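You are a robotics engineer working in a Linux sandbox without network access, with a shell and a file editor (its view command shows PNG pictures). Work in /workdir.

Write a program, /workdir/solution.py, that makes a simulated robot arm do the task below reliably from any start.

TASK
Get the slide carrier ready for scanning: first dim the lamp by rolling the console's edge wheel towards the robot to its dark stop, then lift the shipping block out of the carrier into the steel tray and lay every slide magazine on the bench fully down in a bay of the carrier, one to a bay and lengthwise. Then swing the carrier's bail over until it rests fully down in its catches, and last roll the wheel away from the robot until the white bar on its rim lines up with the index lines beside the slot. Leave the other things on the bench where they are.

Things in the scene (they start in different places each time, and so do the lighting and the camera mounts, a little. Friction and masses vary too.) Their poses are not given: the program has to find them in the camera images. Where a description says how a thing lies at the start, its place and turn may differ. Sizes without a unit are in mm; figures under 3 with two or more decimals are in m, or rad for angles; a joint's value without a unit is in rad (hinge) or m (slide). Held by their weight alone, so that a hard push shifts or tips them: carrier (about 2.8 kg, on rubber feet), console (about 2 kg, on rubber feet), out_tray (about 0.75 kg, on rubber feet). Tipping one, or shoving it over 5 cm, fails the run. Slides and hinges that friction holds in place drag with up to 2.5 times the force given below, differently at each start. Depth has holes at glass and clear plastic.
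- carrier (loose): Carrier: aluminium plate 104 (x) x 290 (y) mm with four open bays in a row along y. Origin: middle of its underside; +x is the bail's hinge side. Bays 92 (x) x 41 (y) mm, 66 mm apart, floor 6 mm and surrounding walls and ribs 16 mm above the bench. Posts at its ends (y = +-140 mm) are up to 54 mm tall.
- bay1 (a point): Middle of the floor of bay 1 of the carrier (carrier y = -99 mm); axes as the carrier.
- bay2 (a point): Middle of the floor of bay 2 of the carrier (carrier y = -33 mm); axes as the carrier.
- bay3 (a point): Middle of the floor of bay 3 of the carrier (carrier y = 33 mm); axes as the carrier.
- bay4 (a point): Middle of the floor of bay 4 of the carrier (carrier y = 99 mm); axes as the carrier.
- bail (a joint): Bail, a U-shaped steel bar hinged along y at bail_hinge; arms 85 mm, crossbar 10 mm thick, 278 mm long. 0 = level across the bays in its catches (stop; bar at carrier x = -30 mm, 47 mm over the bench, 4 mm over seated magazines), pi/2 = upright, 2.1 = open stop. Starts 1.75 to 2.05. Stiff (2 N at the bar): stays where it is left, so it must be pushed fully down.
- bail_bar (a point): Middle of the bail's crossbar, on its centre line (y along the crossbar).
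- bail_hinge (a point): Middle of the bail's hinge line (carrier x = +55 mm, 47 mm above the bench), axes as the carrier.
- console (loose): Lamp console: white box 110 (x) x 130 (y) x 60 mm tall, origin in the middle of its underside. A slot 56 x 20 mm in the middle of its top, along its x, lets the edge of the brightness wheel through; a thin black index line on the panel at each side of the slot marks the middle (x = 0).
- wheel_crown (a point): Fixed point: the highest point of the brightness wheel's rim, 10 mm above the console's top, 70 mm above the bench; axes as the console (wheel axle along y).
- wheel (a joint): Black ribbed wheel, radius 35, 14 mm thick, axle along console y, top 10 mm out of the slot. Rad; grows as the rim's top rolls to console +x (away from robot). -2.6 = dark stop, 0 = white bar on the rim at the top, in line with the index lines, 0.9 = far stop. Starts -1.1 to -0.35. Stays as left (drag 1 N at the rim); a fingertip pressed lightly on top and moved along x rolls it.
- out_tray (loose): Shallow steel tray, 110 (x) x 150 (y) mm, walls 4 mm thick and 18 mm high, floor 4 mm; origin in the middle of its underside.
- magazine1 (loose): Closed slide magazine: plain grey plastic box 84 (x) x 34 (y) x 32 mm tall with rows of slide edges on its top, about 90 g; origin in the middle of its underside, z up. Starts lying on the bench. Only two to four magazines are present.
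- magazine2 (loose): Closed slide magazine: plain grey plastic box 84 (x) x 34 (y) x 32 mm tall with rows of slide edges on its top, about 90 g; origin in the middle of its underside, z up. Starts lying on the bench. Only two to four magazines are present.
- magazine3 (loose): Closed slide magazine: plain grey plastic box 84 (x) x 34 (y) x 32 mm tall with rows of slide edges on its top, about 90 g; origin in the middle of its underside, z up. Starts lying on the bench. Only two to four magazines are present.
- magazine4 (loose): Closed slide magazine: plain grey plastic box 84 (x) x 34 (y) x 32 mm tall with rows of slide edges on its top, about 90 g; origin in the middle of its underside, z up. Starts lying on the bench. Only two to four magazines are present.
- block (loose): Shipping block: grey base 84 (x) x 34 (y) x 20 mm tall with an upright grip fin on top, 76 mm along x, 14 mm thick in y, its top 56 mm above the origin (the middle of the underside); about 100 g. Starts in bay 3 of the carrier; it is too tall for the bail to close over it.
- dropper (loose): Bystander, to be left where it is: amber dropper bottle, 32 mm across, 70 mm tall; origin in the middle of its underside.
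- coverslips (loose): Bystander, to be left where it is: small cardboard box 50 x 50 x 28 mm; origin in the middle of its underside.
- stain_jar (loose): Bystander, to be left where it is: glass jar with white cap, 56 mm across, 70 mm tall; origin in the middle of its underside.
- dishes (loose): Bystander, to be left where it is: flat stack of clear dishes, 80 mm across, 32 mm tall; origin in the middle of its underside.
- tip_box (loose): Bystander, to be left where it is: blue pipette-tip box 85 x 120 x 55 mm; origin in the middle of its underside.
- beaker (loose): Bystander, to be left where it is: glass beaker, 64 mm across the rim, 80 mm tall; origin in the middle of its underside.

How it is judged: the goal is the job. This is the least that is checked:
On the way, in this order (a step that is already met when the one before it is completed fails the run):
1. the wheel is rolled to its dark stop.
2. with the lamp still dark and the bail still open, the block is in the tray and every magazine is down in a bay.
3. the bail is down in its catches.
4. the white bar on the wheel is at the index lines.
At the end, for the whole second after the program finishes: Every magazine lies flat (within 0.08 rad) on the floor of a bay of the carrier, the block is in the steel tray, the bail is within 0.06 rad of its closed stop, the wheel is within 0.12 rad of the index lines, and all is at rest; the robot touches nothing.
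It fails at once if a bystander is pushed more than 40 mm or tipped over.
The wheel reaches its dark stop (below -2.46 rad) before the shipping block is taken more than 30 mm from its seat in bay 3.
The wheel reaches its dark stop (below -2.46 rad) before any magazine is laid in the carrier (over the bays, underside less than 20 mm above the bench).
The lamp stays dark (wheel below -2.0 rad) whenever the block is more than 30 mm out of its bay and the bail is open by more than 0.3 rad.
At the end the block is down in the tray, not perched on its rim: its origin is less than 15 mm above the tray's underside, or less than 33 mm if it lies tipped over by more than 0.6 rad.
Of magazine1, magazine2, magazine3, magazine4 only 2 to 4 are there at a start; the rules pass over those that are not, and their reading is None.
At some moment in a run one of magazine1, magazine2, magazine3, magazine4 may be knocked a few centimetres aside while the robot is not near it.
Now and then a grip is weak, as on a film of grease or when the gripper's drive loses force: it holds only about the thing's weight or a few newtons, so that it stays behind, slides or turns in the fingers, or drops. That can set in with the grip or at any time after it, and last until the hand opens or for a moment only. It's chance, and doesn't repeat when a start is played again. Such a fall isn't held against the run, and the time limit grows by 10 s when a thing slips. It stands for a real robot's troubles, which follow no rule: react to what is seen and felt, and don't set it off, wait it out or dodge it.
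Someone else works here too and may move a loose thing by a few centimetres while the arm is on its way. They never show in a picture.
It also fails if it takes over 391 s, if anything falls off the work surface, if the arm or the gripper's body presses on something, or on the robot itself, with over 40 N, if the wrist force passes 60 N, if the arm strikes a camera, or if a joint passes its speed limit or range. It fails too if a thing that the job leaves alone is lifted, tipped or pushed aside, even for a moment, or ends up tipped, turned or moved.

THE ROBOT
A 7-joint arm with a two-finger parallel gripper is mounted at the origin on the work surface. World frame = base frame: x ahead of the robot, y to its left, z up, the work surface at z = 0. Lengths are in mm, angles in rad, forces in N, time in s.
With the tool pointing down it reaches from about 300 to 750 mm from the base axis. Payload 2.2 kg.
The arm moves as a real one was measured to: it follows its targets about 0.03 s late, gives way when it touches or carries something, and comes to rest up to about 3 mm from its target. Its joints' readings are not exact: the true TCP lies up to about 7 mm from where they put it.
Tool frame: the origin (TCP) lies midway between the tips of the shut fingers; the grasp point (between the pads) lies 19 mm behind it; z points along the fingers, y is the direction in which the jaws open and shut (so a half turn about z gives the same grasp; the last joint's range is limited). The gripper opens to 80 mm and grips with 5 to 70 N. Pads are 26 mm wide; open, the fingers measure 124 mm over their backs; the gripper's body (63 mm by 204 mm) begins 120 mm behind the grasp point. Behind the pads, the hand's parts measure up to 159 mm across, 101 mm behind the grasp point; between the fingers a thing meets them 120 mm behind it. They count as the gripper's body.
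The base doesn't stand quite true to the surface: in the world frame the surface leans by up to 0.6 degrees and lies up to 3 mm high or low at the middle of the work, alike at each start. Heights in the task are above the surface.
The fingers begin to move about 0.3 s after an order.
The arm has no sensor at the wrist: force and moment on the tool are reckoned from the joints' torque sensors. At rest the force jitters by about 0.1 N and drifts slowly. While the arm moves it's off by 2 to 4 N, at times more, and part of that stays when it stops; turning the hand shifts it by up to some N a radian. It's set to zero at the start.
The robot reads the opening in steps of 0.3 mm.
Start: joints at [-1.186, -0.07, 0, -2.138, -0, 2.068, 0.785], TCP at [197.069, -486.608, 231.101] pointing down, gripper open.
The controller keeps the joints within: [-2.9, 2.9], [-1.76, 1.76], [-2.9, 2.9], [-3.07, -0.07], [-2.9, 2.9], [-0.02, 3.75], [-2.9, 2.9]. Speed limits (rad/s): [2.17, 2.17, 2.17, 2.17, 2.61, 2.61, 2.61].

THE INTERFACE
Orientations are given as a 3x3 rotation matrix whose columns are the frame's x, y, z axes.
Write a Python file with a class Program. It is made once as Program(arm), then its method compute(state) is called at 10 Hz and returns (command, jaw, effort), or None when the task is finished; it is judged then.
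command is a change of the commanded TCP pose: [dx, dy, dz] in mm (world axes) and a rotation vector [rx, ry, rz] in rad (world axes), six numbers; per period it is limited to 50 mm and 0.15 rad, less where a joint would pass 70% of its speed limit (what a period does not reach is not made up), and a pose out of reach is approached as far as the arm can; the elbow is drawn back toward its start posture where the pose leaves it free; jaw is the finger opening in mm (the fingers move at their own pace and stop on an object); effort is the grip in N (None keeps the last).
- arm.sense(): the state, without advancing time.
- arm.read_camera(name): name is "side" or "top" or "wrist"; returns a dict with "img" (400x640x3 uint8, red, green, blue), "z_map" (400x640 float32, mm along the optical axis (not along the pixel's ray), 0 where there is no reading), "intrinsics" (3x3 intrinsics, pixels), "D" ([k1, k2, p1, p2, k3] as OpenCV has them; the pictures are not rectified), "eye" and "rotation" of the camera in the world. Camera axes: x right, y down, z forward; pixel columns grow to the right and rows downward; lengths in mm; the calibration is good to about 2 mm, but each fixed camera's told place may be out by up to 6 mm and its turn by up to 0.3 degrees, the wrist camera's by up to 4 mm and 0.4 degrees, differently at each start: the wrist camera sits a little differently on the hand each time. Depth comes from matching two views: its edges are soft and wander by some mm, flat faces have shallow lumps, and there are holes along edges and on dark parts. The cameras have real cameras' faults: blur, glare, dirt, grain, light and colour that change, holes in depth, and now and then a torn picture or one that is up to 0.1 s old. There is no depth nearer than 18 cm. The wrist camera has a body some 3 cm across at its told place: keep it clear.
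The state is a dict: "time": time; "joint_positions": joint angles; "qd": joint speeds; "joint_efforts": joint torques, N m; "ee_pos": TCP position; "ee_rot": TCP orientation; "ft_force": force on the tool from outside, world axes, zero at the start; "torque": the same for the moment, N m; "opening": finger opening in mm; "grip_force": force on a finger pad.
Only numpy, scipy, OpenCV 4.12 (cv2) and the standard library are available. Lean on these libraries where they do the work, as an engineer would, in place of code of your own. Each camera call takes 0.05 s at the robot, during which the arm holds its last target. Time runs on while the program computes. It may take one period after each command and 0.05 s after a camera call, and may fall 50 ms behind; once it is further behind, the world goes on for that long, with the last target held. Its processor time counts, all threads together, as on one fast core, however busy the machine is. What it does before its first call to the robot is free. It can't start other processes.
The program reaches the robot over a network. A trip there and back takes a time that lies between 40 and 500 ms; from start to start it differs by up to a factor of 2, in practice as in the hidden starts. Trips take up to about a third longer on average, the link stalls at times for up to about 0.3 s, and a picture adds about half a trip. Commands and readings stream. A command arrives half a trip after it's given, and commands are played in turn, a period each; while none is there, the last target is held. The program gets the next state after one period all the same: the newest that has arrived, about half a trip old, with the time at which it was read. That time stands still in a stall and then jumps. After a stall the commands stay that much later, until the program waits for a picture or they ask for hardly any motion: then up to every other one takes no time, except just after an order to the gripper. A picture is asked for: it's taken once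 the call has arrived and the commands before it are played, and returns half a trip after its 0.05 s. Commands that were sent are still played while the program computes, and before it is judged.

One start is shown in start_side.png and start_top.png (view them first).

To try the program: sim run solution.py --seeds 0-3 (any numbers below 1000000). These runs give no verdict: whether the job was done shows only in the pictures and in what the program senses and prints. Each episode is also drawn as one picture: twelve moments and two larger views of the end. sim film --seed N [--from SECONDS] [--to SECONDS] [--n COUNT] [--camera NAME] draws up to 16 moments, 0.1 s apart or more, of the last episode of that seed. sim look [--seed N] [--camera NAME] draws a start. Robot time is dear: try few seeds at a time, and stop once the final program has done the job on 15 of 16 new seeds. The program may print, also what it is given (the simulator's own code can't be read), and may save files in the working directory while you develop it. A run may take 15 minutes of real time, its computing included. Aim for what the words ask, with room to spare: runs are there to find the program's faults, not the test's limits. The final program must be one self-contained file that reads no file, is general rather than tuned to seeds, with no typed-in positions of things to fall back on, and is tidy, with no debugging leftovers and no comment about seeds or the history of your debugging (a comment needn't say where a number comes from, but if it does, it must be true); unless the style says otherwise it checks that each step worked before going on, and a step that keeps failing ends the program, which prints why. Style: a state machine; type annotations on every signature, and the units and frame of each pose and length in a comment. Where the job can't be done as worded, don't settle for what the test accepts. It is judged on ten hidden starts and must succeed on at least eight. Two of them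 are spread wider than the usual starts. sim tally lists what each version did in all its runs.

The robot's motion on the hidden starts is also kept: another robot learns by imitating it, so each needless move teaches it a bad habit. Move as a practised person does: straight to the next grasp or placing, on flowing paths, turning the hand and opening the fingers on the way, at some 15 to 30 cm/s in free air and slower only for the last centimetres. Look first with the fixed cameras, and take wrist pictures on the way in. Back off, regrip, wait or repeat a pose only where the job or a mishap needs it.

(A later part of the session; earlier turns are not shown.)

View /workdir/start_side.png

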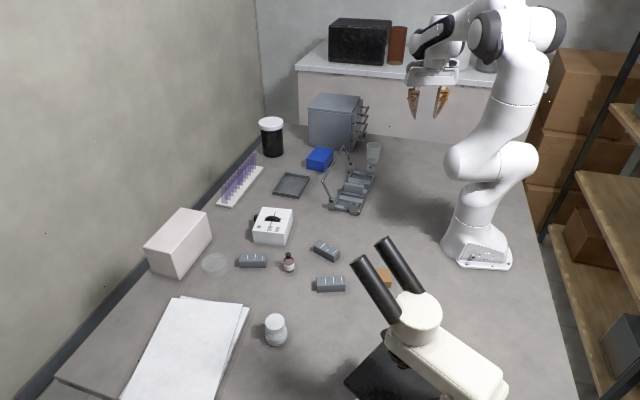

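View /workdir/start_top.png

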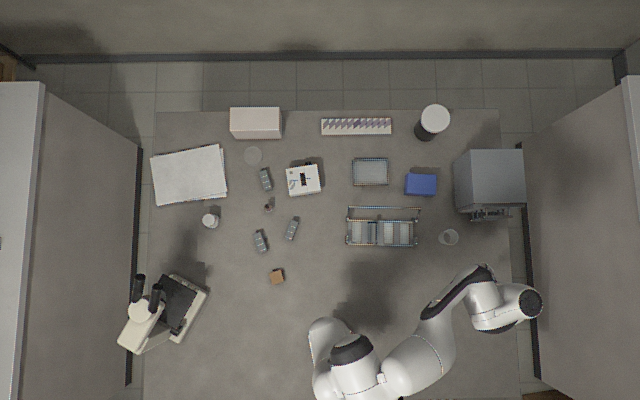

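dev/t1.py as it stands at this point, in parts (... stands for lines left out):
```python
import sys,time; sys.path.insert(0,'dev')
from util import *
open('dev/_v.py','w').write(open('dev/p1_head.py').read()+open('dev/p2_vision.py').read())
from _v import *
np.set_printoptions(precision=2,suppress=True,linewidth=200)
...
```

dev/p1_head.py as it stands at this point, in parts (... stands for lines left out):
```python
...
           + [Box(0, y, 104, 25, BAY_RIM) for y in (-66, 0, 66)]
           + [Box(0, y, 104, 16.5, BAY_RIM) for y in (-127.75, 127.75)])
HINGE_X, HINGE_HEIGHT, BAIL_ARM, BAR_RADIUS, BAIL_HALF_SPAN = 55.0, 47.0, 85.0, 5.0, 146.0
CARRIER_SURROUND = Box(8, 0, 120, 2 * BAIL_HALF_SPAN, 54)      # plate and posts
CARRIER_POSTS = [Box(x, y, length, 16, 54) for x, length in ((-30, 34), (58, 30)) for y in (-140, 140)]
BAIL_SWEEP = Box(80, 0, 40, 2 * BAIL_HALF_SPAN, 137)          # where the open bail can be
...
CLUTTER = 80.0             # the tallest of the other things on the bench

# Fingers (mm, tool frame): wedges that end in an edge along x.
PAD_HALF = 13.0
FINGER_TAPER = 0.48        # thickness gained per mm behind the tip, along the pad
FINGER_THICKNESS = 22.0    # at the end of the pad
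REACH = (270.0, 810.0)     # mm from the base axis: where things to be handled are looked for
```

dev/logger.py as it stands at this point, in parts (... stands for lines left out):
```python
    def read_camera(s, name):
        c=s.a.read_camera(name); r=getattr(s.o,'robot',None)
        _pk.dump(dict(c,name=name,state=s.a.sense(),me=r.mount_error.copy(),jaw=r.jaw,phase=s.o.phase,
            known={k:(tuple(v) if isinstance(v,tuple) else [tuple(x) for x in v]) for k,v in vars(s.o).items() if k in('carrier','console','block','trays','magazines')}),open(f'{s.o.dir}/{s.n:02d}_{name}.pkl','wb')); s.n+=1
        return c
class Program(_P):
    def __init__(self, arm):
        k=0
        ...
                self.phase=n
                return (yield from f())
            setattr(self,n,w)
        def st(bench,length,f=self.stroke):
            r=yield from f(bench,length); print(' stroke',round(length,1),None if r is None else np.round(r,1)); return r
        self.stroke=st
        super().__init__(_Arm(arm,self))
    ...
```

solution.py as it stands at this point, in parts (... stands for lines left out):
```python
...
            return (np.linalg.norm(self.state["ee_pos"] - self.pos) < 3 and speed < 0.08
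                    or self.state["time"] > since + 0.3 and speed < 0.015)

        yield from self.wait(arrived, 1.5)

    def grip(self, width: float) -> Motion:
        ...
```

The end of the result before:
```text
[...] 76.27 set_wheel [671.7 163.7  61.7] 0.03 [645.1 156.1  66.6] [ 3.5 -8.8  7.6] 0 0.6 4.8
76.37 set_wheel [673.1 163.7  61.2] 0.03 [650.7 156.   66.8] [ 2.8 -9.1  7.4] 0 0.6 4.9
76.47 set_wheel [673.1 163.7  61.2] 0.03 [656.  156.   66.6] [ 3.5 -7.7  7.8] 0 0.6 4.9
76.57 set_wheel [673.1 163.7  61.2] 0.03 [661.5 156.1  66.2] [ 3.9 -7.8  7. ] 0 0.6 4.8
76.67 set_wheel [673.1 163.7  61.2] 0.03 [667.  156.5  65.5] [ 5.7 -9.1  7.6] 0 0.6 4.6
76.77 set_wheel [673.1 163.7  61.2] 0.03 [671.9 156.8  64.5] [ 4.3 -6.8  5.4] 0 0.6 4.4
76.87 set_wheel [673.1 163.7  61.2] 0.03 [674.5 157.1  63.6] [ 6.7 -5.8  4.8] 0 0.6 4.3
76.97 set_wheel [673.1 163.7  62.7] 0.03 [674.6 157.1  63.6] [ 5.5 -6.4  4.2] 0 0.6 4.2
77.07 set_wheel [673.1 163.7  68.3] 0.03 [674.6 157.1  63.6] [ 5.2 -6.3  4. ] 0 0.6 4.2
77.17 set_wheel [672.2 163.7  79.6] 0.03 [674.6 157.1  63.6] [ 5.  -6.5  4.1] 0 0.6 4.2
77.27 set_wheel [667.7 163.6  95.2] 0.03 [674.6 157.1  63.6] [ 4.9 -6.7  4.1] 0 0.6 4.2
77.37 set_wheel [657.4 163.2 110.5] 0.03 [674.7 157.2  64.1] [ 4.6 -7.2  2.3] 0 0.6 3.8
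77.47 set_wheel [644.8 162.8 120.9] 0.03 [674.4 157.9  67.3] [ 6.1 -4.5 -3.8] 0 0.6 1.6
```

```bash
cd /workdir; sim film --seed 4 --from 71.9 --to 72.7 --n 9 --camera wrist
```

```text
picture: /workdir/pics/part_1_4.png
```

View /workdir/pics/part_1_4.png

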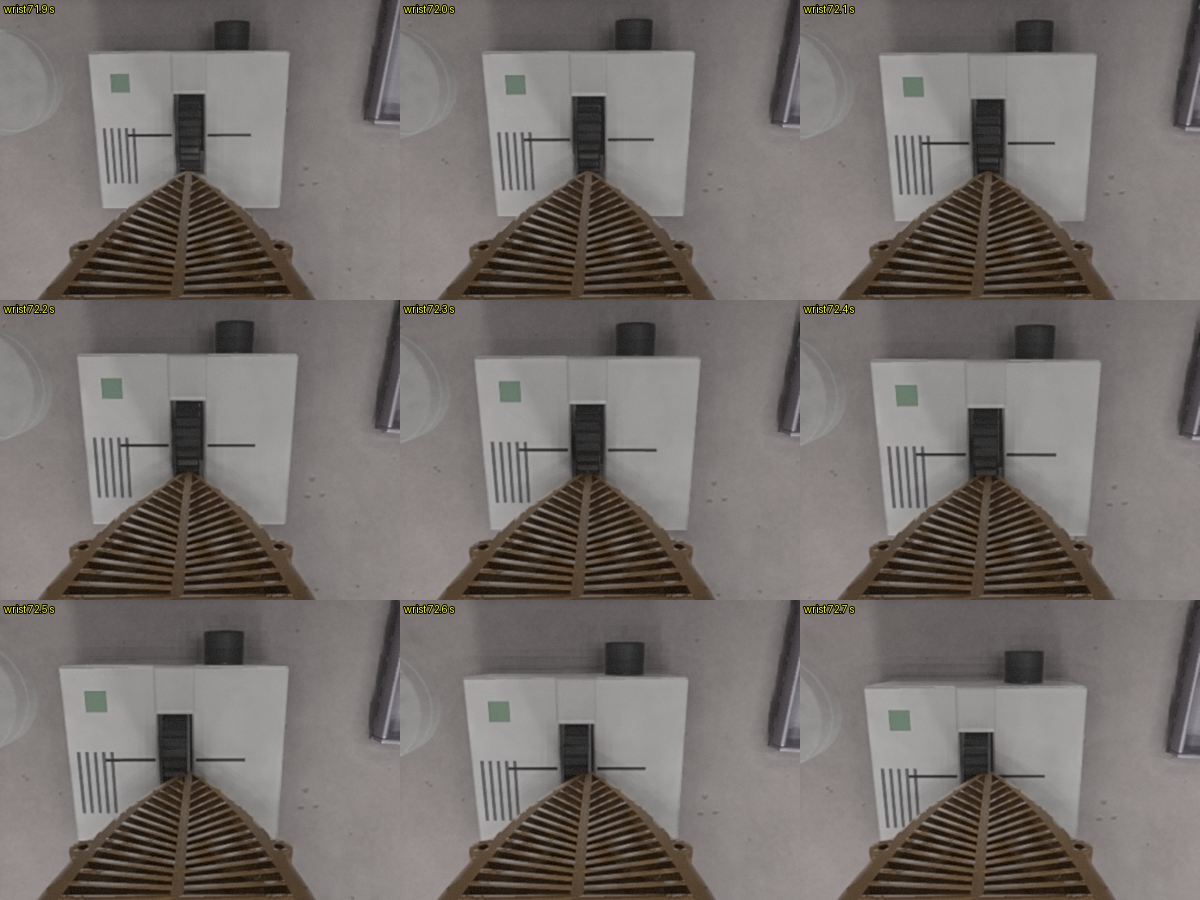

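```bash
cd /workdir; cp solution.py dev/exp2.py; cat >> dev/exp2.py <<'EOF'
_Q=Program
class Program(_Q):
    def dim_lamp(self):
        r=self.robot
        view = yield from self.look_at_wheel(State.DIM_LAMP)
        b=view.bench_z(self.console.xy); C=self.console
        def rel(): 
            s=r.state; return np.r_[C.local(s['ee_pos'][:2]),s['ee_pos'][2]-b,s['grip_force'],s['opening']].round(1)
        for y in (-4,-2,0,2,4):
            yield from r.follow([leg(r.pos,max(r.pos[2],b+77),100,4),leg(C.at(0,y),b+77,150,4),leg(C.at(0,y),b+65,40)],C.yaw)
            yield from r.wait(lambda:False,.7); print('flat',y,rel())
        for jaw in (0,6):
            r.jaw=jaw
            for y in (-1.5,1.5):
              for L in (-45,45):
                self.console=C.moved(0,y)
                res=yield from self.stroke(b,L)
                tr=np.array([np.r_[C.local(s['ee_pos'][:2]),s['ee_pos'][2]-b,s['grip_force']] for s in r.felt]); tr=tr[np.argmax(tr[:,2]*(np.arange(len(tr))>4)):]; tr=tr[tr[:,3]>.5][:12]
                print('jaw',jaw,'y',y,'L',L,np.round(res,1)); print(tr.T.round(1))
        return State.DONE
np.set_printoptions(linewidth=200,suppress=True)
EOF
sed -i 's/yield from self.wait(arrived, 1.5)/yield from self.wait(arrived, 0.6)/' dev/exp2.py; sim run dev/exp2.py --seeds 4-4
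```

```text
seed 4: ran (31.02 s, 0.35 s of it while the program computed)
  peaks (forces smoothed over 0.04 s; joint_speed as a share of its limit): {'wrist_N': 8.64, 'joint_speed': 0.36}
  printed:
    flat -4 [-0.2 -4.  69.8  4.1  0.6]
    flat -2 [-0.3 -1.8 69.7  4.   0.6]
    flat 0 [-0.4  0.2 69.8  3.6  0.6]
    flat 2 [-0.4  2.2 69.9  3.3  0.6]
    flat 4 [-0.8  5.2 69.5  3.9  0.6]
    jaw 0 y -1.5 L -45 [ 0.4 -0.5]
    [[ 22.   21.3  18.9  13.3   6.4   0.5  -3.9  -9.5 -15.8 -20.1 -20.7]
     [ -1.7  -1.8  -1.9  -1.9  -2.   -2.   -2.1  -2.1  -2.1  -2.   -2. ]
     [ 67.7  66.5  67.1  68.6  69.5  69.6  69.5  69.3  68.3  66.9  66.5]
     [  1.4   2.8   3.1   3.3   3.6   4.    4.    3.9   3.6   3.6   3.7]]
    jaw 0 y -1.5 L 45 [ 1.5 -0.5]
    [[-23.4 -21.3 -16.2 -10.5  -3.1   1.6   6.8  12.9  17.7  21.4  21.9  21.9]
     [ -1.3  -1.2  -1.2  -1.2  -1.2  -1.2  -1.1  -1.1  -1.1  -1.1  -1.1  -1.1]
     [ 66.   66.6  68.1  69.1  69.5  69.5  69.5  68.8  67.6  66.3  66.   66.1]
     [  3.    3.2   3.5   3.8   4.2   4.3   3.9   3.4   3.2   3.    2.8   2.8]]
    jaw 0 y 1.5 L -45 [ 1.5 -0.5]
    [[ 21.9  20.9  17.8  12.7   5.4  -0.1  -5.3 -10.4 -16.5 -20.1 -20.7]
     [  1.2   1.3   1.3   1.3   1.3   1.3   1.3   1.3   1.3   1.3   1.2]
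     [ 67.   66.7  67.4  68.8  69.5  69.6  69.5  69.2  68.1  66.8  66.5]
     [  2.    2.6   3.3   3.2   3.7   3.9   4.    3.8   3.6   3.6   3.6]]
    jaw 0 y 1.5 L 45 [ 3.  -2.6]
    [[-23.6 -21.  -15.8 -10.   -4.7   0.8   5.9  10.7  15.7  19.3  19.8]
     [  1.8   8.1   7.7   7.8   8.1   8.3   8.3   8.3   8.3   8.3   8.3]
     [ 66.1  66.5  67.   67.5  67.5  67.3  67.2  66.8  66.   65.1  64.9]
     [  9.8   1.    3.4   4.1   3.6   3.6   3.6   3.6   3.6   3.6   3.3]]
    jaw 6 y -1.5 L -45 [ 1.1 -1. ]
    [[ 21.7  21.1  18.1  11.8   5.2   0.2  -5.1 -10.9 -16.5 -20.  -20.6 -20.6]
     [ -2.8  -3.1  -3.3  -3.3  -3.3  -3.3  -3.4  -3.4  -3.4  -3.5  -3.5  -3.5]
     [ 67.   66.2  66.9  68.4  68.9  69.   69.   68.5  67.4  66.2  65.9  65.9]
     [  3.2   3.8   3.7   4.3   5.    5.6   5.4   5.1   4.5   4.3   4.2   4.3]]
    jaw 6 y -1.5 L 45 [ 0.5 -1.2]
    [[-23.5 -21.1 -16.7 -10.1  -4.    1.3   6.6  12.4  17.3  20.8  21.5  21.5]
     [ -2.8  -3.3  -3.3  -3.3  -3.3  -3.2  -3.2  -3.2  -3.2  -3.2  -3.2  -3.2]
     [ 66.   65.9  67.3  68.5  68.8  68.9  68.8  68.2  67.1  65.9  65.6  65.6]
     [  4.4   4.7   5.    5.3   6.3   6.5   6.    5.3   4.5   4.1   4.1   4. ]]
    jaw 6 y 1.5 L -45 [ 2.8 -1.1]
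    [[ 21.7  20.7  18.   11.    4.9   0.8  -5.3 -11.2 -16.4 -20.  -20.7 -20.7]
     [  2.5   2.2   2.2   2.1   2.2   2.1   2.1   2.1   2.1   2.1   2.1   2.1]
     [ 66.8  66.1  66.8  68.5  68.9  68.9  68.9  68.4  67.4  66.1  65.8  65.8]
     [  1.5   2.5   3.1   3.2   4.    4.6   4.4   3.9   3.4   3.3   3.3   3.3]]
    jaw 6 y 1.5 L 45 [ 1.7 -1.4]
    [[-23.5 -21.4 -17.1 -10.   -4.9   1.1   6.8  12.5  17.2  20.6  21.2  21.2]
     [  2.2   2.6   2.5   2.5   2.5   2.5   2.5   2.5   2.6   2.6   2.6   2.6]
     [ 65.8  65.5  67.   68.3  68.6  68.9  68.7  68.2  66.9  65.6  65.4  65.4]
     [  2.    2.8   3.1   3.6   4.3   4.2   3.8   3.2   2.9   2.8   2.7   2.7]]
    29.5 s: done, 0 magazines loaded.
seed 4 drawn, picture: /workdir/pics/film_16_4.png
1 run
```

```bash
cd /workdir; python3 - <<'EOF'
import re
s=open('dev/p2_vision.py').read()
a=s.index('def held_magazine')
s=s[:a]+'''def held_magazine(view: View, tcp: Array, tool: Array) -> Optional[tuple[float, float]]:
    """How the magazine sits in the fingers, from the strip of its top that shows between them.

    Returns (ahead, hang) in mm, tool frame: x of the middle of its underside, z of its lowest edge.
    """
    local = (view.points[::2, ::2].reshape(-1, 3) - tcp) @ tool
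    strip = local[(np.abs(local[:, 1]) < 10) & (np.abs(local[:, 0]) < 70) & (np.abs(local[:, 2]) < 36)]
    lid = np.ones(len(strip), bool)
    for band in (6.0, 3.0, 2.0, 2.0):
        if lid.sum() < 100:
            return None
        slope, level = np.polyfit(strip[lid, 0], strip[lid, 2], 1)
        lid = np.abs(strip[:, 2] - slope * strip[:, 0] - level) < band
    pitch = np.arctan(slope)
    along, down = np.array([np.cos(pitch), 0, np.sin(pitch)]), np.array([-np.sin(pitch), 0, np.cos(pitch)])
    # The magazine reaches as far as both its top and its underside hide what is beyond.
    steps = np.arange(-75.0, 75.0, 0.5)
    beyond = ((view.points - tcp) @ tool[:, 2] > 52).astype(np.float32)
    covered = np.ones(len(steps), bool)
    for depth in (0.0, MAGAZINE.top):
        lines = np.stack([(0, y, level) + depth * down + steps[:, None] * along for y in (-9, -4, 0, 4, 9)])
        covered &= np.nan_to_num(view.sample(beyond, tcp + lines @ tool.T), nan=1.0).mean(axis=0) < 0.5
    runs, _ = ndimage.label(covered)
    span = steps[runs == runs[len(steps) // 2]]
    if not covered[len(steps) // 2] or abs(span[-1] - span[0] - MAGAZINE.length) > 12:
        return None
    middle = (0, 0, level) + (span[0] + span[-1]) / 2 * along + MAGAZINE.top * down
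    return float(middle[0]), float(middle[2] + MAGAZINE.length / 2 * abs(along[2]))


'''
s=s.replace("high = (view.height > HINGE_HEIGHT + 55)","high = (view.height > HINGE_HEIGHT)").replace('"""The open bail\'s angle (rad)','"""The bail\'s angle (rad)')
s=s.replace("""    profile = ndimage.uniform_filter1d(np.nan_to_num(profile), 5)
    dark, peak = np.median(profile), int(np.argmax(profile))
""","""    profile = ndimage.uniform_filter1d(np.nan_to_num(profile), 11)
    dark, peak = np.median(profile), int(np.argmax(profile))
""")
s=s.replace("def mount_error(view: View, tcp: Array, tool: Array, opening: float) -> Array:","def mount_error(view: View, tcp: Array, tool: Array, opening: float) -> Optional[Array]:")
s=s.replace("""until it lies on the strongest edges.
""","""until it lies on the strongest edges.
    None if the two fingers disagree.
""")
s=s.replace("    return np.mean(errors, axis=0)","    return np.mean(errors, axis=0) if np.abs(errors[0] - errors[1]).max() < 3.5 else None")
open('dev/p2_vision.py','w').write(s)

s=open('dev/p3_motion.py').read()
a=s.index('TIP_FLAT = '); b=s.index('def bar_place')
s=s[:a]+'''TIP_FLAT = 10.5        # mm either side of the TCP over which the shut fingers' edge is straight
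STROKE = 36.0          # mm of rim rolled by one stroke at most
PRESS = 7.0            # mm that the arm is aimed into the wheel; its give makes this about 10 N
CROWN = WHEEL_AXLE + WHEEL_RADIUS


def on_rim(console: Pose, bench: float, roll: float) -> Array:
    """TCP target (mm, world) that presses the rim, roll mm on from the middle of the fingers' edge.

    The straight edge rolls over the crown; beyond it the edge's corner follows the rim down.
    """
    flat = np.clip(roll, -TIP_FLAT, TIP_FLAT)
    angle, radius = (roll - flat) / WHEEL_RADIUS, WHEEL_RADIUS - PRESS
    return np.array([*console.at(flat + radius * np.sin(angle), 0),
                     bench + WHEEL_AXLE + radius * np.cos(angle)])


def rim_angle(x: Array) -> Array:
    """Angle (rad) from the crown at which the fingers touch the rim with the TCP at console x (mm)."""
    return np.arcsin(np.clip((x - np.clip(x, -TIP_FLAT, TIP_FLAT)) / WHEEL_RADIUS, -1, 1))


class Stroke(NamedTuple):
    """What one stroke on the wheel felt like."""
    rolled: float      # mm of rim that passed under the fingers, + away from the robot
    drag: float        # N against the fingers over the last part
    lag: float         # mm by which the arm was held back at the end
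    crown: float       # mm, the TCP's height while it was on the crown


def feel_stroke(states: Sequence[dict[str, Any]], console: Pose, bench: float,
                target: Array, direction: float) -> Optional[Stroke]:
    """Read a stroke to target (mm, world) from its states; None if it ended off the wheel."""
    places = np.array([state["ee_pos"] for state in states])
    forces = np.array([state["ft_force"] for state in states])
    pressing = np.array([state["grip_force"] > 1.0 for state in states])
    if not pressing[-1] or pressing.all():
        return None
    landing = np.flatnonzero(~pressing)[-1] + 1
    forces = forces[landing:] - np.median(forces[max(landing - 7, 0):landing], axis=0)
    x, height = console.local(places[landing:, :2])[:, 0], places[landing:, 2] - bench
    angle = rim_angle(x)
    roll = np.clip(x, -TIP_FLAT, TIP_FLAT) + WHEEL_RADIUS * angle
    along = (forces[:, :2] @ turn(console.yaw))[:, 0] * np.cos(angle) - forces[:, 2] * np.sin(angle)
    if not (angle == 0).any() or abs(height[angle == 0].max() - CROWN) > 7:
        return None
    return Stroke(rolled=float(roll[-1] - roll[0]),
                  drag=float(np.median(-direction * along[np.abs(roll - roll[-1]) < 16])),
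                  lag=float(direction * (console.local(target[:2])[0] - x[-1])),
                  crown=float(np.median(height[angle == 0])))


'''+s[b:]
s=s.replace('''                gaps = np.maximum(np.abs(x) - PAD_HALF, np.abs(y) - opening / 2 - thickness)''','''                gaps = np.maximum(np.abs(x) - np.where(above < 110, PAD_HALF, BODY_HALF),
                                  np.abs(y) - opening / 2 - thickness)''')
s=s.replace('''    local = local[(np.abs(local[:, 0]) < 60) & (np.abs(local[:, 1]) < 100)
                  & (np.abs(local[:, 1]) > lump.width / 2 + 2)]''','''    local = local[(np.abs(local[:, 0]) < 70) & (np.abs(local[:, 1]) < 100)
                  & ((np.abs(local[:, 1]) > lump.width / 2 + 2) | (local[:, 2] > CLUTTER + 5))]''')
open('dev/p3_motion.py','w').write(s)
s=open('dev/p1_head.py').read()
s=s.replace("PAD_HALF = 13.0\n","PAD_HALF, BODY_HALF = 13.0, 32.0     # half widths along x of a pad and of the gripper's body\n")
open('dev/p1_head.py','w').write(s)

s=open('dev/p4_prog.py').read()
s=s.replace('''class Robot:''','''@dataclass
class LoadLost(Exception):
    """The thing held left the fingers with the TCP at this pose (world)."""
    where: Pose


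class Robot:''')
s=s.replace('''        self.dropped_at: Optional[Array] = None               # mm, world: the TCP when it was lost
''','')
s=s.replace('''        """Take in a new state and notice a thing leaving the fingers."""''','''        """Take in a new state.""" ''').replace('""" \n','"""\n')
s=s.replace('''        if self.holding is not None and state["opening"] < self.holding - 7:
            self.holding, self.dropped_at = None, np.array(state["ee_pos"])
''','''
    def mind_load(self, command: Array) -> Motion:
        """If the fingers have closed on nothing, brake from the last command and raise LoadLost."""
        if self.holding is None or self.state["opening"] > self.holding - 7:
            return
        where = Pose(*self.state["ee_pos"][:2], self.yaw)
        self.holding = None
        for slowing in (0.7, 0.4, 0.15) if command.any() else ():
            yield self.step(self.pos + slowing * command[:3], self.yaw + slowing * command[5])
        raise LoadLost(where)
''')
s=s.replace('''        loaded = self.holding is not None
''','').replace('''            if loaded and self.holding is None:
                for slowing in (0.7, 0.4, 0.15):
                    yield self.step(self.pos + slowing * command[:3], self.yaw + slowing * command[5])
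                return
''','''            yield from self.mind_load(command)
''')
a=s.index('        since = self.state["time"]'); b=s.index('    def grip(')
s=s[:a]+'''        since = self.state["time"]

        def arrived() -> bool:
            before, now = self.felt[-2:]
            speed = np.linalg.norm(now["ee_pos"] - before["ee_pos"]) / (now["time"] - before["time"])
            return (np.linalg.norm(now["ee_pos"] - self.pos) < 3 and speed < 30
                    or now["time"] > since + 0.25 and speed < 6)

        yield from self.wait(lambda: len(self.felt) > 1 and arrived(), 1.5)
        yield from self.mind_load(np.zeros(6))

'''+s[b:]
s=s.replace("self.jaw, self.dropped_at = 0.0, None","self.jaw = 0.0")
s=s.replace('''    def calibrate(self) -> None:
        """Find the wrist camera's true place from the open fingers; the arm must be at rest."""''','''    def calibrate(self) -> bool:
        """Find the wrist camera's true place from the open fingers, at rest; whether it worked."""''')
s=s.replace('''        self.mount_error = mount_error(view, tcp, tool, min(self.state["opening"], 80.0))
''','''        error = mount_error(view, tcp, tool, min(self.state["opening"], 80.0))
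        if error is not None:
            self.mount_error = error
        return error is not None
''')
a=s.index('MAX_SETBACKS = ')
s=s[:a]+'''MAX_SETBACKS = 6                              # per state
DARK_STOP = -2.6                              # rad, wheel
MAGAZINE_BITE, BLOCK_BITE = 18.0, 26.0        # mm of the thing's height between the fingers
LOOK_HEIGHT = CLUTTER + MARGIN + MAGAZINE.top - MAGAZINE_BITE     # mm, TCP above the bench
SEARCH_HEIGHT = BAIL_SWEEP.top + MARGIN + 4                       # mm, for a wider picture


class Program:
    """The state machine: each state is a generator of commands that returns the next state."""

    def __init__(self, arm: Any) -> None:
        self.robot = Robot(arm)
        # What is known of the scene; poses are in the world frame.
        self.console: Pose
        self.carrier: Pose
        self.blocks: list[Pose] = []           # where to look for the block, likeliest first
        self.block_stowed = False
        self.trays: list[Pose] = []            # likeliest first
        self.magazines: list[Pose] = []        # still to be loaded, in this order
        self.false_leads: list[Pose] = []      # where a magazine was looked for in vain
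        self.seated: set[int] = set()          # bays that are loaded
        self.magazine_count = 2                # there are at least this many
        self.bail = OPEN_STOP                  # rad, as last seen
        self.carrier_z = 0.0                   # mm, world z of the bench under the carrier
        self.wheel = DARK_STOP                 # rad, best guess once the lamp is dimmed
        # The load in the fingers (mm, tool frame): x of its middle and z of its underside.
        self.ahead, self.hang = 0.0, 0.0
        self.snagged = False                   # this load has already been stopped above a bay
        self.commands = self.run()

    def compute(self, state: dict[str, Any]) -> Optional[tuple[Array, float, float]]:
        self.robot.update(state)
        command = next(self.commands, None)
        return None if command is None else (command, self.robot.jaw, GRIP)

    def run(self) -> Motion:
        handlers: dict[State, Callable[[], Motion]] = {
            State.SURVEY: self.survey, State.DIM_LAMP: self.dim_lamp,
            State.PICK_BLOCK: self.pick_block, State.STOW_BLOCK: self.stow_block,
            State.PICK_MAGAZINE: self.pick_magazine, State.SEAT_MAGAZINE: self.seat_magazine,
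            State.CHECK_LOAD: self.check_load, State.CLOSE_BAIL: self.close_bail,
            State.SET_WHEEL: self.set_wheel}
        setbacks = dict.fromkeys(State, 0)
        state = State.SURVEY
        while state is not State.DONE:
            try:
                state = yield from handlers[state]()
            except Setback as setback:
                setbacks[state] += 1
                print(f"{self.robot.state['time']:.1f} s, {state.name}: {setback.reason}")
                if setbacks[state] >= MAX_SETBACKS:
                    print(f"Giving up: {state.name} keeps failing ({setback.reason}).")
                    return
                state = setback.resume
        print(f"{self.robot.state['time']:.1f} s: done, {len(self.seated)} magazines loaded.")

    # Getting about

    def look_from(self, place: Pose, height: float, jaw: Optional[float] = None) -> Motion:
        """Rise clear, fly to the TCP pose and height (mm) and return a wrist picture from there."""
        robot = self.robot
        hang = self.hang if robot.holding is not None else 0.0
        bail_is_up = self.bail > 0.3
        xy = place.xy * min(1.0, 735.0 / np.linalg.norm(place.xy))
        if bail_is_up and near_bail(self.carrier, xy):
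            height = max(height, BAIL_SWEEP.top + MARGIN + hang)
        start, goal = robot.pos.copy(), np.array([*xy, height])
        start[2] = max(start[2], min(height, max(LOOK_HEIGHT, CLUTTER + MARGIN + hang)))
        legs = past_bail(self.carrier, start, goal, hang) if bail_is_up else []
        legs = [Leg(start, CRUISE, 35)] + legs + [Leg(goal, CRUISE)]
        yield from robot.follow(legs, place.yaw, jaw, lead=min(35.0, start[2] - robot.pos[2]))
        yield np.zeros(6)
        return robot.wrist_view()

    def lower_to(self, place: Pose, z: float, creep: float, clear: float) -> Motion:
        """Line up over the TCP pose above world z = clear, then go down to z (mm).

        The last creep mm are taken slowly.
        """
        robot = self.robot
        room = max(robot.pos[2] - clear, 0.0)
        sink = min(0.5 * np.linalg.norm(place.xy - robot.pos[:2]), 0.4 * room)
        legs = [leg(place.xy, robot.pos[2] - sink, APPROACH, max(room - sink, 15.0)),
                leg(place.xy, z + creep, APPROACH), leg(place.xy, z, CREEP)]
        yield from robot.follow(legs, place.yaw, tail=min(clear, robot.pos[2] - 20) - z)

    def facing(self, pose: Pose) -> Pose:
        """The pose or its half turn: the one nearer the carrier's yaw that the wrist can reach."""
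        return pose._replace(yaw=fold(pose.yaw, max(self.carrier.yaw, np.arctan2(pose.y, pose.x) - 0.3)))

    # Finding and taking things

    def fixtures(self) -> list[tuple[Pose, Box]]:
        """The shapes that are where they belong."""
        on_carrier = ([CARRIER_PLATE._replace(top=BAY_RIM)] + CARRIER_POSTS
                      + [Box(70, y, 40, 12, BAIL_SWEEP.top) for y in (-140, 140)]
                      + [Box(0, BAY_Y[bay], 90, 39, BAY_FLOOR + MAGAZINE.top) for bay in self.seated])
        tray = TRAY_PLATE._replace(top=CLUTTER if self.block_stowed else TRAY_RIM - 3)
        return ([(self.carrier, box) for box in on_carrier]
                + [(self.console, CONSOLE._replace(top=CROWN)), (self.trays[0], tray)])

    def surroundings(self, view: View) -> tuple[Array, Array]:
        """Seen surfaces, and all that the fingers must miss: (world x, world y, height) in mm."""
        robot = self.robot
        fingers = finger_mask(view, robot.pos, robot.rot, robot.state["opening"])
        surfaces = surface_points(view, fingers)
        glass = glass_points(view, fingers)
        glass = glass[~near_bail(self.carrier, glass[:, :2])]
        return surfaces, np.vstack([surfaces, glass, open_bail_points(self.carrier)])

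    def loose_magazines(self, surfaces: Array) -> list[Lump]:
        """Magazines among the surface points that lie anywhere but in their bays, level or not."""
        return [lump for lump in find_lumps(surfaces, self.fixtures(), MAGAZINE_BITE)
                if 24 < lump.width < 42 and lump.top > MAGAZINE.top - 4]

    def take(self, view: View, lump: Lump, bite: float, others: Array, tall: float) -> Motion:
        """Grasp a thing that is tall mm high; returns whether it is held."""
        robot = self.robot
        lump = lump._replace(pose=self.facing(lump.pose))
        grasp = plan_grasp(lump, bite, others)
        z = view.bench_z(grasp.pose.xy) + grasp.level
        robot.jaw = grasp.opening
        yield from self.lower_to(grasp.pose, z, 8, clear=max(70.0, lump.top + 10))
        held = yield from robot.grip(lump.width)
        short = robot.state["ee_pos"][2] - z
        if not held or short > 6:
            yield from robot.release(grasp.opening)
            return False
        self.ahead = float(grasp.pose.local(lump.pose.xy)[0])
        self.hang = tall - (lump.top - grasp.level) + short
        self.snagged = False
        return True

    def refind_carrier(self, view: View, resume: State) -> None:
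        """Measure the carrier in a wrist picture that ought to show it."""
        carrier = find_carrier(view, self.carrier)
        if carrier is None:
            self.carrier = spot_carrier(self.robot.fixed_views()[0]) or self.carrier
            raise Setback("the carrier is not where it was seen", resume)
        self.carrier, self.carrier_z = carrier, view.bench_z(carrier.xy)

    # Working the wheel

    def look_at_wheel(self, resume: State) -> Motion:
        """Fly to the console, measure it and return the picture."""
        expected = self.console
        view = yield from self.look_from(expected.moved(-24, 0), 130.0, jaw=0.0)
        found = find_box(view, [CONSOLE], expected.xy, 80.0, expected.yaw + np.arange(-0.4, 0.41, 0.08))
        if not found:
            self.console = spot_console(self.robot.fixed_views()[0]) or expected
            raise Setback("the console is not where it was seen", resume)
        self.console = found[0]
        if np.linalg.norm(self.console.xy - expected.xy) > 35:
            raise Setback("the console has been moved", resume)
        return view

    def stroke(self, bench: float, length: float, resume: State) -> Motion:
        """Roll the rim by length (mm, + is away from the robot); returns the Stroke.

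        The fingers land on the straight part of their edge, as a corner would catch in the ribs.
        """
        robot, console = self.robot, self.console
        rolls = np.linspace(0, length, 9) - np.clip(length / 2, -TIP_FLAT, TIP_FLAT)
        points = [on_rim(console, bench, roll) for roll in rolls]
        hover = bench + CROWN + 11
        legs = [leg(robot.pos, max(robot.pos[2], hover), APPROACH, 9), leg(points[0], hover, APPROACH, 7)]
        robot.felt.clear()
        yield from robot.follow(legs + [Leg(point, 55.0) for point in points], console.yaw)
        yield from robot.settle()
        felt = feel_stroke(robot.felt, console, bench, points[-1], np.sign(length))
        if felt is None:
            raise Setback("the fingers missed the wheel", resume)
        return felt

    # States

    def survey(self) -> Motion:
        """Map the bench with the fixed cameras and calibrate the wrist camera."""
        yield from ()
        views = self.robot.fixed_views()
        if not self.robot.calibrate():
            raise Setback("the fingers are not clear in the wrist picture", State.SURVEY)
        console, carrier = spot_console(views[0]), spot_carrier(views[0])
        if console is None or carrier is None:
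            raise Setback("the console or the carrier is not to be seen", State.SURVEY)
        self.console, self.carrier = console, carrier
        self.blocks = [carrier.moved(0, BAY_Y[BLOCK_BAY])]
        self.trays = spot_trays(views, carrier)
        self.magazines = spot_magazines(views, carrier, console)
        if not self.trays or not self.magazines:
            raise Setback("the tray or the magazines are not to be seen", State.SURVEY)
        return State.DIM_LAMP

    def dim_lamp(self) -> Motion:
        """Roll the wheel towards the robot until the fingers are felt to skid on it."""
        view = yield from self.look_at_wheel(State.DIM_LAMP)
        bench = view.bench_z(self.console.xy)
        for count in range(1, 6):
            felt = yield from self.stroke(bench, -STROKE, State.DIM_LAMP)
            # The crown's known height also tells how far off the wrist camera's heights are.
            bench += felt.crown - CROWN
            self.robot.mount_error[2] -= felt.crown - CROWN
            # Three strokes reach the stop from any start; after two the skid must be beyond doubt.
            if (count == 2 and felt.lag > 4 and felt.drag > 4.5
                    or count > 2 and (felt.lag > 2 or felt.drag > 3.5)):
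                return State.PICK_BLOCK
        raise Setback("the wheel's dark stop was not felt", State.DIM_LAMP)

    def pick_block(self) -> Motion:
        """Grasp the block: in its bay by the fin, or however it lies after a fall."""
        expected = self.blocks[0]
        in_bay = np.linalg.norm(expected.xy - self.carrier.at(0, BAY_Y[BLOCK_BAY])) < 10
        view = yield from self.look_from(expected.moved(-30, 0), 110.0 if in_bay else SEARCH_HEIGHT,
                                         jaw=32.0 if in_bay else 80.0)
        if in_bay:
            self.refind_carrier(view, State.PICK_BLOCK)
        else:
            self.carrier = find_carrier(view, self.carrier) or self.carrier
            self.trays[0] = find_tray(view, self.trays[0]) or self.trays[0]
        surfaces, others = self.surroundings(view)
        lumps = [lump for lump in find_lumps(surfaces, self.fixtures(), BLOCK_BITE)
                 if lump.width < 22 or not has_slide_edges(view, lump.pose, lump.top)]
        if not lumps:
            self.blocks = self.blocks[1:] + [self.carrier, self.facing(self.trays[0])]
            raise Setback("the block is not in sight", State.PICK_BLOCK)
        lump = min(lumps, key=lambda item: np.linalg.norm(item.pose.xy - expected.xy))
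        self.blocks = [self.facing(lump.pose)]
        tall = BLOCK_FIN.top if lump.top > BLOCK_FIN.top - 6 else BLOCK_BASE.width
        if (TRAY_PLATE.distance(self.trays[0].local(lump.pose.xy)) < -15
                and lump.top < TRAY_FLOOR + tall + 4):
            self.block_stowed = True
            return State.PICK_MAGAZINE
        if not (yield from self.take(view, lump, BLOCK_BITE, others, tall)):
            raise Setback("the fingers did not get the block", State.PICK_BLOCK)
        return State.STOW_BLOCK

    def stow_block(self) -> Motion:
        """Carry the block over the bail and set it down in the tray."""
        robot = self.robot
        try:
            view = yield from self.look_from(self.facing(self.trays[0]).moved(-15, 0),
                                             BAIL_SWEEP.top + MARGIN + self.hang)
            tray = find_tray(view, self.trays[0])
            if tray is None:
                self.trays = self.trays[1:] + self.trays[:1]
                raise Setback("the tray is not where it was seen", State.STOW_BLOCK)
            self.trays = [self.facing(tray)]
            z = view.bench_z(tray.xy) + TRAY_FLOOR + self.hang
            yield from self.lower_to(self.trays[0].moved(-self.ahead, 0), z - 2, 14,
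                                     clear=BAIL_SWEEP.top + self.hang - 15)
            yield from robot.settle()
        except LoadLost as lost:
            self.blocks = [lost.where, lost.where.moved(-70, 0)]
            raise Setback("the block slipped out of the fingers", State.PICK_BLOCK) from lost
        short = robot.state["ee_pos"][2] - z
        yield from robot.release(min(robot.holding + 14, 80))
        if short > 6:
            self.blocks = self.trays[:1]
            raise Setback("the block touched down early", State.PICK_BLOCK)
        self.block_stowed = True
        return State.PICK_MAGAZINE

    def pick_magazine(self) -> Motion:
        """Grasp the next loose magazine."""
        if not self.magazines or len(self.seated) == len(BAY_Y):
            return State.CHECK_LOAD
        expected = self.facing(self.magazines.pop(0))
        at_carrier = CARRIER_PLATE.distance(self.carrier.local(expected.xy)) < 30
        view = yield from self.look_from(expected.moved(-25, 0),
                                         SEARCH_HEIGHT if at_carrier else LOOK_HEIGHT, jaw=52.0)
        if at_carrier and (carrier := find_carrier(view, self.carrier)):
            self.carrier = carrier
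            if landed := read_bays(view, carrier)[0] - self.seated:
                self.seated |= landed
                return State.PICK_MAGAZINE
        surfaces, others = self.surroundings(view)
        lumps = [Lump(pose, MAGAZINE.width, MAGAZINE.top)
                 for pose in find_box(view, [MAGAZINE], expected.xy, 85.0, ANY_YAW[::2])
                 if CARRIER_PLATE.distance(self.carrier.local(pose.xy)) > 10]
        lumps += [lump for lump in self.loose_magazines(surfaces)
                  if all(np.linalg.norm(lump.pose.xy - other.pose.xy) > 20 for other in lumps)]
        if not lumps:
            self.false_leads.append(expected)
            raise Setback("no magazine where one was expected", State.PICK_MAGAZINE)
        lump = min(lumps, key=lambda item: np.linalg.norm(item.pose.xy - expected.xy))
        self.magazines = [pose for pose in self.magazines if np.linalg.norm(pose.xy - lump.pose.xy) > 25]
        if np.linalg.norm(lump.pose.xy - expected.xy) > 55:
            self.magazines.insert(0, lump.pose)
            raise Setback("the magazine lies too far aside to judge the grasp", State.PICK_MAGAZINE)
        if not has_slide_edges(view, lump.pose, lump.top):
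            self.magazines.insert(0, lump.pose)
            raise Setback("the magazine has tipped over", State.PICK_MAGAZINE)
        if not (yield from self.take(view, lump, MAGAZINE_BITE, others, MAGAZINE.top)):
            self.magazines.insert(0, lump.pose)
            raise Setback("the fingers did not get the magazine", State.PICK_MAGAZINE)
        self.magazine_count = max(self.magazine_count, len(self.seated) + 1)
        return State.SEAT_MAGAZINE

    def seat_magazine(self) -> Motion:
        """Carry the magazine to the nearest free bay and lay it down on the floor."""
        robot = self.robot
        bay = min(set(range(len(BAY_Y))) - self.seated,
                  key=lambda i: np.linalg.norm(self.carrier.at(0, BAY_Y[i]) - robot.pos[:2]))
        try:
            view = yield from self.look_from(self.carrier.moved(-32, BAY_Y[bay]),
                                             CLUTTER + MARGIN + self.hang)
            self.refind_carrier(view, State.SEAT_MAGAZINE)
            seen = held_magazine(view, robot.pos, robot.rot)
            if seen and (abs(seen[0] - self.ahead) > 2 or abs(seen[1] - self.hang) > 4):
                self.ahead, self.hang = seen      # it has slid or turned in the fingers
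            place = self.carrier.moved(-self.ahead, BAY_Y[bay])
            z = view.bench_z(place.xy) + BAY_FLOOR + self.hang
            yield from self.lower_to(place, z - 2, 16, clear=58.0 + self.hang)
            yield from robot.settle()
        except LoadLost as lost:
            self.magazines.insert(0, lost.where)
            raise Setback("the magazine slipped out of the fingers", State.PICK_MAGAZINE) from lost
        stopped_short = robot.state["ee_pos"][2] - z > 4
        if stopped_short and not self.snagged:
            self.snagged = True
            raise Setback("the magazine was stopped above the bay's floor", State.SEAT_MAGAZINE)
        yield from robot.release(robot.holding + 8)
        if stopped_short:
            self.magazines.insert(0, place)
            raise Setback("the magazine was stopped again and needs a fresh look", State.PICK_MAGAZINE)
        self.seated.add(bay)
        return State.PICK_MAGAZINE

    def check_load(self) -> Motion:
        """See that every magazine is fully down in a bay and that none is left on the bench."""
        view = yield from self.look_from(self.carrier, SEARCH_HEIGHT, jaw=0.0)
        self.refind_carrier(view, State.CHECK_LOAD)
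        self.seated, empty = read_bays(view, self.carrier)
        self.magazines = [lump.pose for lump in self.loose_magazines(self.surroundings(view)[0])]
        if not self.magazines and len(self.seated) < len(BAY_Y):
            self.magazines = [
                pose for pose in spot_magazines(self.robot.fixed_views(), self.carrier, self.console)
                if TRAY_PLATE.distance(self.trays[0].local(pose.xy)) > 10
                and sum(np.linalg.norm(pose.xy - lead.xy) < 25 for lead in self.false_leads) < 2]
        if self.magazines and len(self.seated) < len(BAY_Y):
            raise Setback("a magazine is still loose", State.PICK_MAGAZINE)
        if unclear := set(range(len(BAY_Y))) - self.seated - empty:
            self.magazines = [self.carrier.moved(0, BAY_Y[min(unclear)])]
            raise Setback("a bay is neither empty nor properly loaded", State.PICK_MAGAZINE)
        if len(self.seated) < self.magazine_count:
            raise Setback("a magazine is missing", State.CHECK_LOAD)
        self.bail = bail_angle(view, self.carrier) or OPEN_STOP
        return State.CLOSE_BAIL

    def close_bail(self) -> Motion:
        """Swing the bail over and feel that it is down in its catches."""
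        robot = self.robot
        yield from robot.follow(bail_sweep(self.carrier, self.carrier_z, self.bail), self.carrier.yaw)
        yield from robot.settle()
        above = robot.state["ee_pos"][2] - (self.carrier_z + HINGE_HEIGHT + BAR_RADIUS)
        if above < 1.0 and robot.state["grip_force"] > 1.0:
            self.bail = 0.0
            return State.SET_WHEEL
        view = yield from self.look_from(self.carrier, SEARCH_HEIGHT)
        self.carrier = find_carrier(view, self.carrier) or self.carrier
        angle = bail_angle(view, self.carrier)
        self.bail = OPEN_STOP if angle is None else angle
        if self.bail < 0.025:
            return State.SET_WHEEL
        raise Setback("the bail is not down in its catches", State.CLOSE_BAIL)

    def set_wheel(self) -> Motion:
        """Roll the wheel away from the robot until the white bar is seen at the index lines."""
        for _ in range(3):
            view = yield from self.look_at_wheel(State.SET_WHEEL)
            if self.wheel > -1.0:
                angle = white_bar_angle(view, self.console)
                if angle is not None and abs(angle) < 0.055:
                    return State.DONE
                self.wheel = -0.8 if angle is None else angle      # out of sight means still short
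            for left in range(int(np.ceil(abs(self.wheel) * WHEEL_RADIUS / STROKE)), 0, -1):
                felt = yield from self.stroke(view.bench_z(self.console.xy),
                                              -self.wheel * WHEEL_RADIUS / left, State.SET_WHEEL)
                self.wheel += felt.rolled / WHEEL_RADIUS
        raise Setback("the white bar does not come to the index lines", State.SET_WHEEL)
'''
open('dev/p4_prog.py','w').write(s)

s=open('dev/p1_head.py').read()
s=s.replace("CARRIER_SURROUND =","OPEN_STOP = 2.1      # rad, bail\nCARRIER_SURROUND =")
open('dev/p1_head.py','w').write(s)
s=open('dev/p3_motion.py').read()
s=s.replace('''def bail_sweep(''','''def open_bail_points(carrier: Pose) -> Array:
    """(world x, world y, height) in mm of points where the open bail's arms and bar can be."""
    points = []
    for angle in (1.75, 1.9, 2.05):
        x, height = bar_place(angle)
        corners = [(HINGE_X, -BAIL_HALF_SPAN, HINGE_HEIGHT), (x, -BAIL_HALF_SPAN, height),
                   (x, BAIL_HALF_SPAN, height), (HINGE_X, BAIL_HALF_SPAN, HINGE_HEIGHT)]
        points += [np.linspace(a, b, 60) for a, b in zip(corners, corners[1:])]
    local = np.vstack(points)
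    return np.c_[carrier.xy + local[:, :2] @ turn(carrier.yaw).T, local[:, 2]]


def bail_sweep(''')
open('dev/p3_motion.py','w').write(s)
s=open('dev/p2_vision.py').read()
s=s.replace('''            found.append(pose)
    return found

''','''            found.append(pose)
    return sorted(found, key=lambda pose: np.linalg.norm(pose.xy - carrier.xy))

''').replace("that are no part of the carrier or the console.","besides the carrier and console, nearest the carrier first.")
open('dev/p2_vision.py','w').write(s)
s=open('dev/logger.py').read()
s=s.replace("def st(bench,length,f=self.stroke):\n            r=yield from f(bench,length);","def st(bench,length,res,f=self.stroke):\n            r=yield from f(bench,length,res);")
s=s.replace("('carrier','console','block','trays','magazines')","('carrier','console','blocks','trays','magazines')")
s=s.replace("class Program(_P):","""def _spy(n):
    f=globals()[n]
    def g(*a):
        r=f(*a); print(' ',n,np.round(r,2).tolist() if n not in('read_bays','plan_grasp') and r is not None else r if n!='plan_grasp' else np.round([a[0].pose.local(r.pose.xy)[0],r.level,r.opening],1)); return r
    globals()[n]=g
for _n in ('held_magazine','white_bar_angle','bail_angle','read_bays','plan_grasp','mount_error'): _spy(_n)
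class Program(_P):""")
open('dev/logger.py','w').write(s)
EOF
sh dev/build.sh; sim run dev/logged.py --seeds 0-2
```

```text
seed 0: ran (103.5 s, 0.61 s of it while the program computed)
  peaks (forces smoothed over 0.04 s; joint_speed as a share of its limit): {'wrist_N': 13.26, 'joint_speed': 0.45}; upsets: ['magazine1 knocked at 48.5 s']
  printed:
    LOG 1
      mount_error [3.62, -1.38, 0.0]
     stroke -36.0 [-32.    1.1   0.2  68.3]
     stroke -36.0 [-26.7   3.6   5.7  69.8]
     stroke -36.0 [-25.2   5.9   7.1  69.8]
      plan_grasp [ 3.  36.4 31.6]
      plan_grasp [ 3. 14. 52.]
      held_magazine [-1.55, 15.01]
      plan_grasp [ 3. 14. 52.]
      held_magazine [-2.42, 13.34]
      read_bays ({2, 3}, {0, 1})
      bail_angle 1.88
     stroke 30.3 [32.4  0.8 -3.1 70. ]
     stroke 29.3 [31.5  1.9 -2.9 69.9]
     stroke 27.1 [29.5  2.7 -2.7 69.9]
      white_bar_angle 0.23
     stroke -7.9 [-3.6  1.8  3.8 70.1]
      white_bar_angle 0.15
     stroke -5.3 [-1.   0.7  4.  70.2]
    60.7 s, SET_WHEEL: the white bar does not come to the index lines
      white_bar_angle 0.14
     stroke -4.7 [-0.8  1.3  3.6 70.2]
      white_bar_angle 0.17
     stroke -6.0 [-1.2  0.8  4.3 70.4]
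      white_bar_angle 0.14
     stroke -4.9 [-0.9 -1.   3.8 70.2]
    68.9 s, SET_WHEEL: the white bar does not come to the index lines
      white_bar_angle 0.17
     stroke -6.0 [-1.3  0.9  4.2 70.3]
      white_bar_angle 0.14
     stroke -4.9 [-0.9  0.   3.7 70.2]
      white_bar_angle 0.17
     stroke -5.8 [-1.  -1.1  4.2 70.3]
    77.2 s, SET_WHEEL: the white bar does not come to the index lines
      white_bar_angle 0.14
     stroke -4.9 [-0.2  0.8  4.5 70.3]
      white_bar_angle 0.17
     stroke -5.8 [-1.   0.9  4.3 70.3]
      white_bar_angle 0.14
     stroke -4.7 [-0.9  0.6  3.6 70.2]
    85.5 s, SET_WHEEL: the white bar does not come to the index lines
      white_bar_angle 0.17
     stroke -5.8 [-1.   1.4  4.2 70.3]
      white_bar_angle 0.15
     stroke -5.1 [-0.9 -1.7  3.9 70.1]
      white_bar_angle 0.17
     stroke -6.0 [-1.5 -0.   4.1 70.2]
    93.8 s, SET_WHEEL: the white bar does not come to the index lines
      white_bar_angle 0.14
     stroke -4.9 [-0.9  0.3  3.8 70.2]
      white_bar_angle 0.17
     stroke -6.0 [-1.1  0.8  4.2 70.3]
      white_bar_angle 0.13
     stroke -4.6 [-0.8 -0.5  3.5 70.2]
    102.0 s, SET_WHEEL: the white bar does not come to the index lines
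    Giving up: SET_WHEEL keeps failing (the white bar does not come to the index lines).
seed 1: ran (125.94 s, 0.75 s of it while the program computed)
  peaks (forces smoothed over 0.04 s; joint_speed as a share of its limit): {'wrist_N': 12.24, 'joint_speed': 0.53}; upsets: ['magazine3 knocked at 39.3 s']
  printed:
    LOG 3
      mount_error [2.75, 2.5, 0.0]
     stroke -36.0 [-32.3   2.5  -0.4  68.2]
     stroke -36.0 [-26.1   6.1   6.1  69.4]
      plan_grasp [ 3.  36.2 31.1]
      plan_grasp [ 3. 14. 52.]
      held_magazine [-2.96, 14.15]
      plan_grasp [ 3. 14. 52.]
      held_magazine [-4.19, 13.77]
      plan_grasp [ 3. 14. 52.]
      held_magazine [-3.43, 14.53]
      plan_grasp [ 3. 14. 52.]
      held_magazine [-3.71, 13.38]
      read_bays ({0, 1, 2, 3}, set())
      bail_angle 1.84
     stroke 30.3 [32.2  0.8 -3.2 69.8]
     stroke 29.4 [31.8  1.7 -3.3 69.9]
     stroke 27.0 [29.7  0.6 -3.  69.8]
      white_bar_angle 0.22
     stroke -7.5 [-4.3  0.9  3.  70. ]
      white_bar_angle 0.15
     stroke -5.1 [-1.   2.4  3.4 70. ]
    81.5 s, SET_WHEEL: the white bar does not come to the index lines
      white_bar_angle 0.14
     stroke -4.9 [-0.8  0.   3.5 70. ]
      white_bar_angle 0.12
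     stroke -4.0 [ 0.4  0.3  3.3 70.2]
      white_bar_angle 0.16
     stroke -5.4 [-1.3  1.2  3.3 70. ]
    90.1 s, SET_WHEEL: the white bar does not come to the index lines
      white_bar_angle 0.11
     stroke -3.7 [-0.6 -0.3  3.4 70. ]
      white_bar_angle 0.16
     stroke -5.6 [-1.6  0.6  3.3 70. ]
      white_bar_angle 0.11
     stroke -3.7 [-0.4 -0.5  3.4 70. ]
    98.6 s, SET_WHEEL: the white bar does not come to the index lines
      white_bar_angle 0.17
     stroke -5.8 [-1.9  1.8  3.3 70. ]
      white_bar_angle 0.11
     stroke -3.7 [ 0.3  0.   3.1 70.3]
      white_bar_angle 0.15
     stroke -5.1 [-0.9  0.5  3.5 70. ]
    107.3 s, SET_WHEEL: the white bar does not come to the index lines
      white_bar_angle 0.12
     stroke -4.0 [ 0.4 -0.2  3.6 70.3]
      white_bar_angle 0.16
     stroke -5.4 [-1.4  1.1  3.4 70. ]
      white_bar_angle 0.11
     stroke -3.7 [-0.4  0.2  3.5 70. ]
    115.8 s, SET_WHEEL: the white bar does not come to the index lines
      white_bar_angle 0.17
     stroke -5.8 [-1.9  0.6  3.3 70. ]
      white_bar_angle 0.1
     stroke -3.3 [ 0.6 -1.7  3.1 70.2]
      white_bar_angle 0.16
     stroke -5.4 [-0.7  0.5  4.1 70.2]
    124.3 s, SET_WHEEL: the white bar does not come to the index lines
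    Giving up: SET_WHEEL keeps failing (the white bar does not come to the index lines).
seed 2: ran (119.32 s, 0.92 s of it while the program computed)
  peaks (forces smoothed over 0.04 s; joint_speed as a share of its limit): {'wrist_N': 13.14, 'joint_speed': 0.51}; upsets: ['magazine2 was moved 19 mm at 7.3 s', 'magazine4 knocked at 55.6 s']
  printed:
    LOG 2
      mount_error [3.38, -1.25, 0.0]
     stroke -36.0 [-33.6   1.1  -0.7  68.6]
     stroke -36.0 [-25.5   4.1   7.1  69.8]
     stroke -36.0 [-24.2   6.7   8.3  69.9]
      plan_grasp [ 3.  36.1 31.8]
      plan_grasp [ 3. 14. 52.]
      held_magazine [-3.71, 13.98]
      plan_grasp [ 3. 14. 52.]
      held_magazine [-4.17, 14.35]
      plan_grasp [ 3. 14. 52.]
      held_magazine [-3.42, 14.02]
      read_bays ({1, 2, 3}, {0})
      bail_angle 1.81
     stroke 30.3 [33.  -1.  -3.7 70. ]
     stroke 29.0 [31.8  3.2 -3.5 70. ]
     stroke 26.2 [29.2  2.3 -3.1 70. ]
      white_bar_angle 0.22
     stroke -7.5 [-4.2  1.9  3.1 70.1]
      white_bar_angle 0.17
     stroke -5.8 [-1.9 -0.2  3.3 70.2]
    73.9 s, SET_WHEEL: the white bar does not come to the index lines
      white_bar_angle 0.1
     stroke -3.5 [-0.2 -0.8  3.3 70.2]
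      white_bar_angle 0.17
     stroke -5.8 [-1.8  1.   3.5 70.2]
      white_bar_angle 0.11
     stroke -3.7 [-0.2 -0.5  3.5 70.2]
    82.5 s, SET_WHEEL: the white bar does not come to the index lines
      white_bar_angle 0.17
     stroke -5.8 [-2.   0.3  3.4 70.2]
      white_bar_angle 0.1
     stroke -3.5 [-0.2  0.9  3.4 70.2]
      white_bar_angle 0.17
     stroke -5.8 [-2.   1.3  3.5 70.2]
    91.4 s, SET_WHEEL: the white bar does not come to the index lines
      white_bar_angle 0.1
     stroke -3.5 [-0.3 -0.2  3.3 70.2]
      white_bar_angle 0.17
     stroke -5.8 [-1.8 -1.2  3.5 70.2]
      white_bar_angle 0.11
     stroke -3.7 [-0.2 -1.1  3.5 70.2]
    100.1 s, SET_WHEEL: the white bar does not come to the index lines
      white_bar_angle 0.16
     stroke -5.6 [-1.5  1.1  3.5 70.2]
      white_bar_angle 0.1
     stroke -3.5 [-0.2  0.7  3.4 70.2]
      white_bar_angle 0.17
     stroke -5.8 [-2.   1.2  3.5 70.2]
    109.1 s, SET_WHEEL: the white bar does not come to the index lines
      white_bar_angle 0.11
     stroke -3.9 [-0.3  0.4  3.6 70.1]
      white_bar_angle 0.16
     stroke -5.4 [-1.2  1.2  3.5 70.2]
      white_bar_angle 0.14
     stroke -4.9 [ 0.  -0.8  4.  70.4]
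    117.7 s, SET_WHEEL: the white bar does not come to the index lines
    Giving up: SET_WHEEL keeps failing (the white bar does not come to the index lines).
seed 0 drawn, picture: /workdir/pics/film_19_0.png
seed 1 drawn, picture: /workdir/pics/film_19_1.png
seed 2 drawn, picture: /workdir/pics/film_19_2.png
3 run
```

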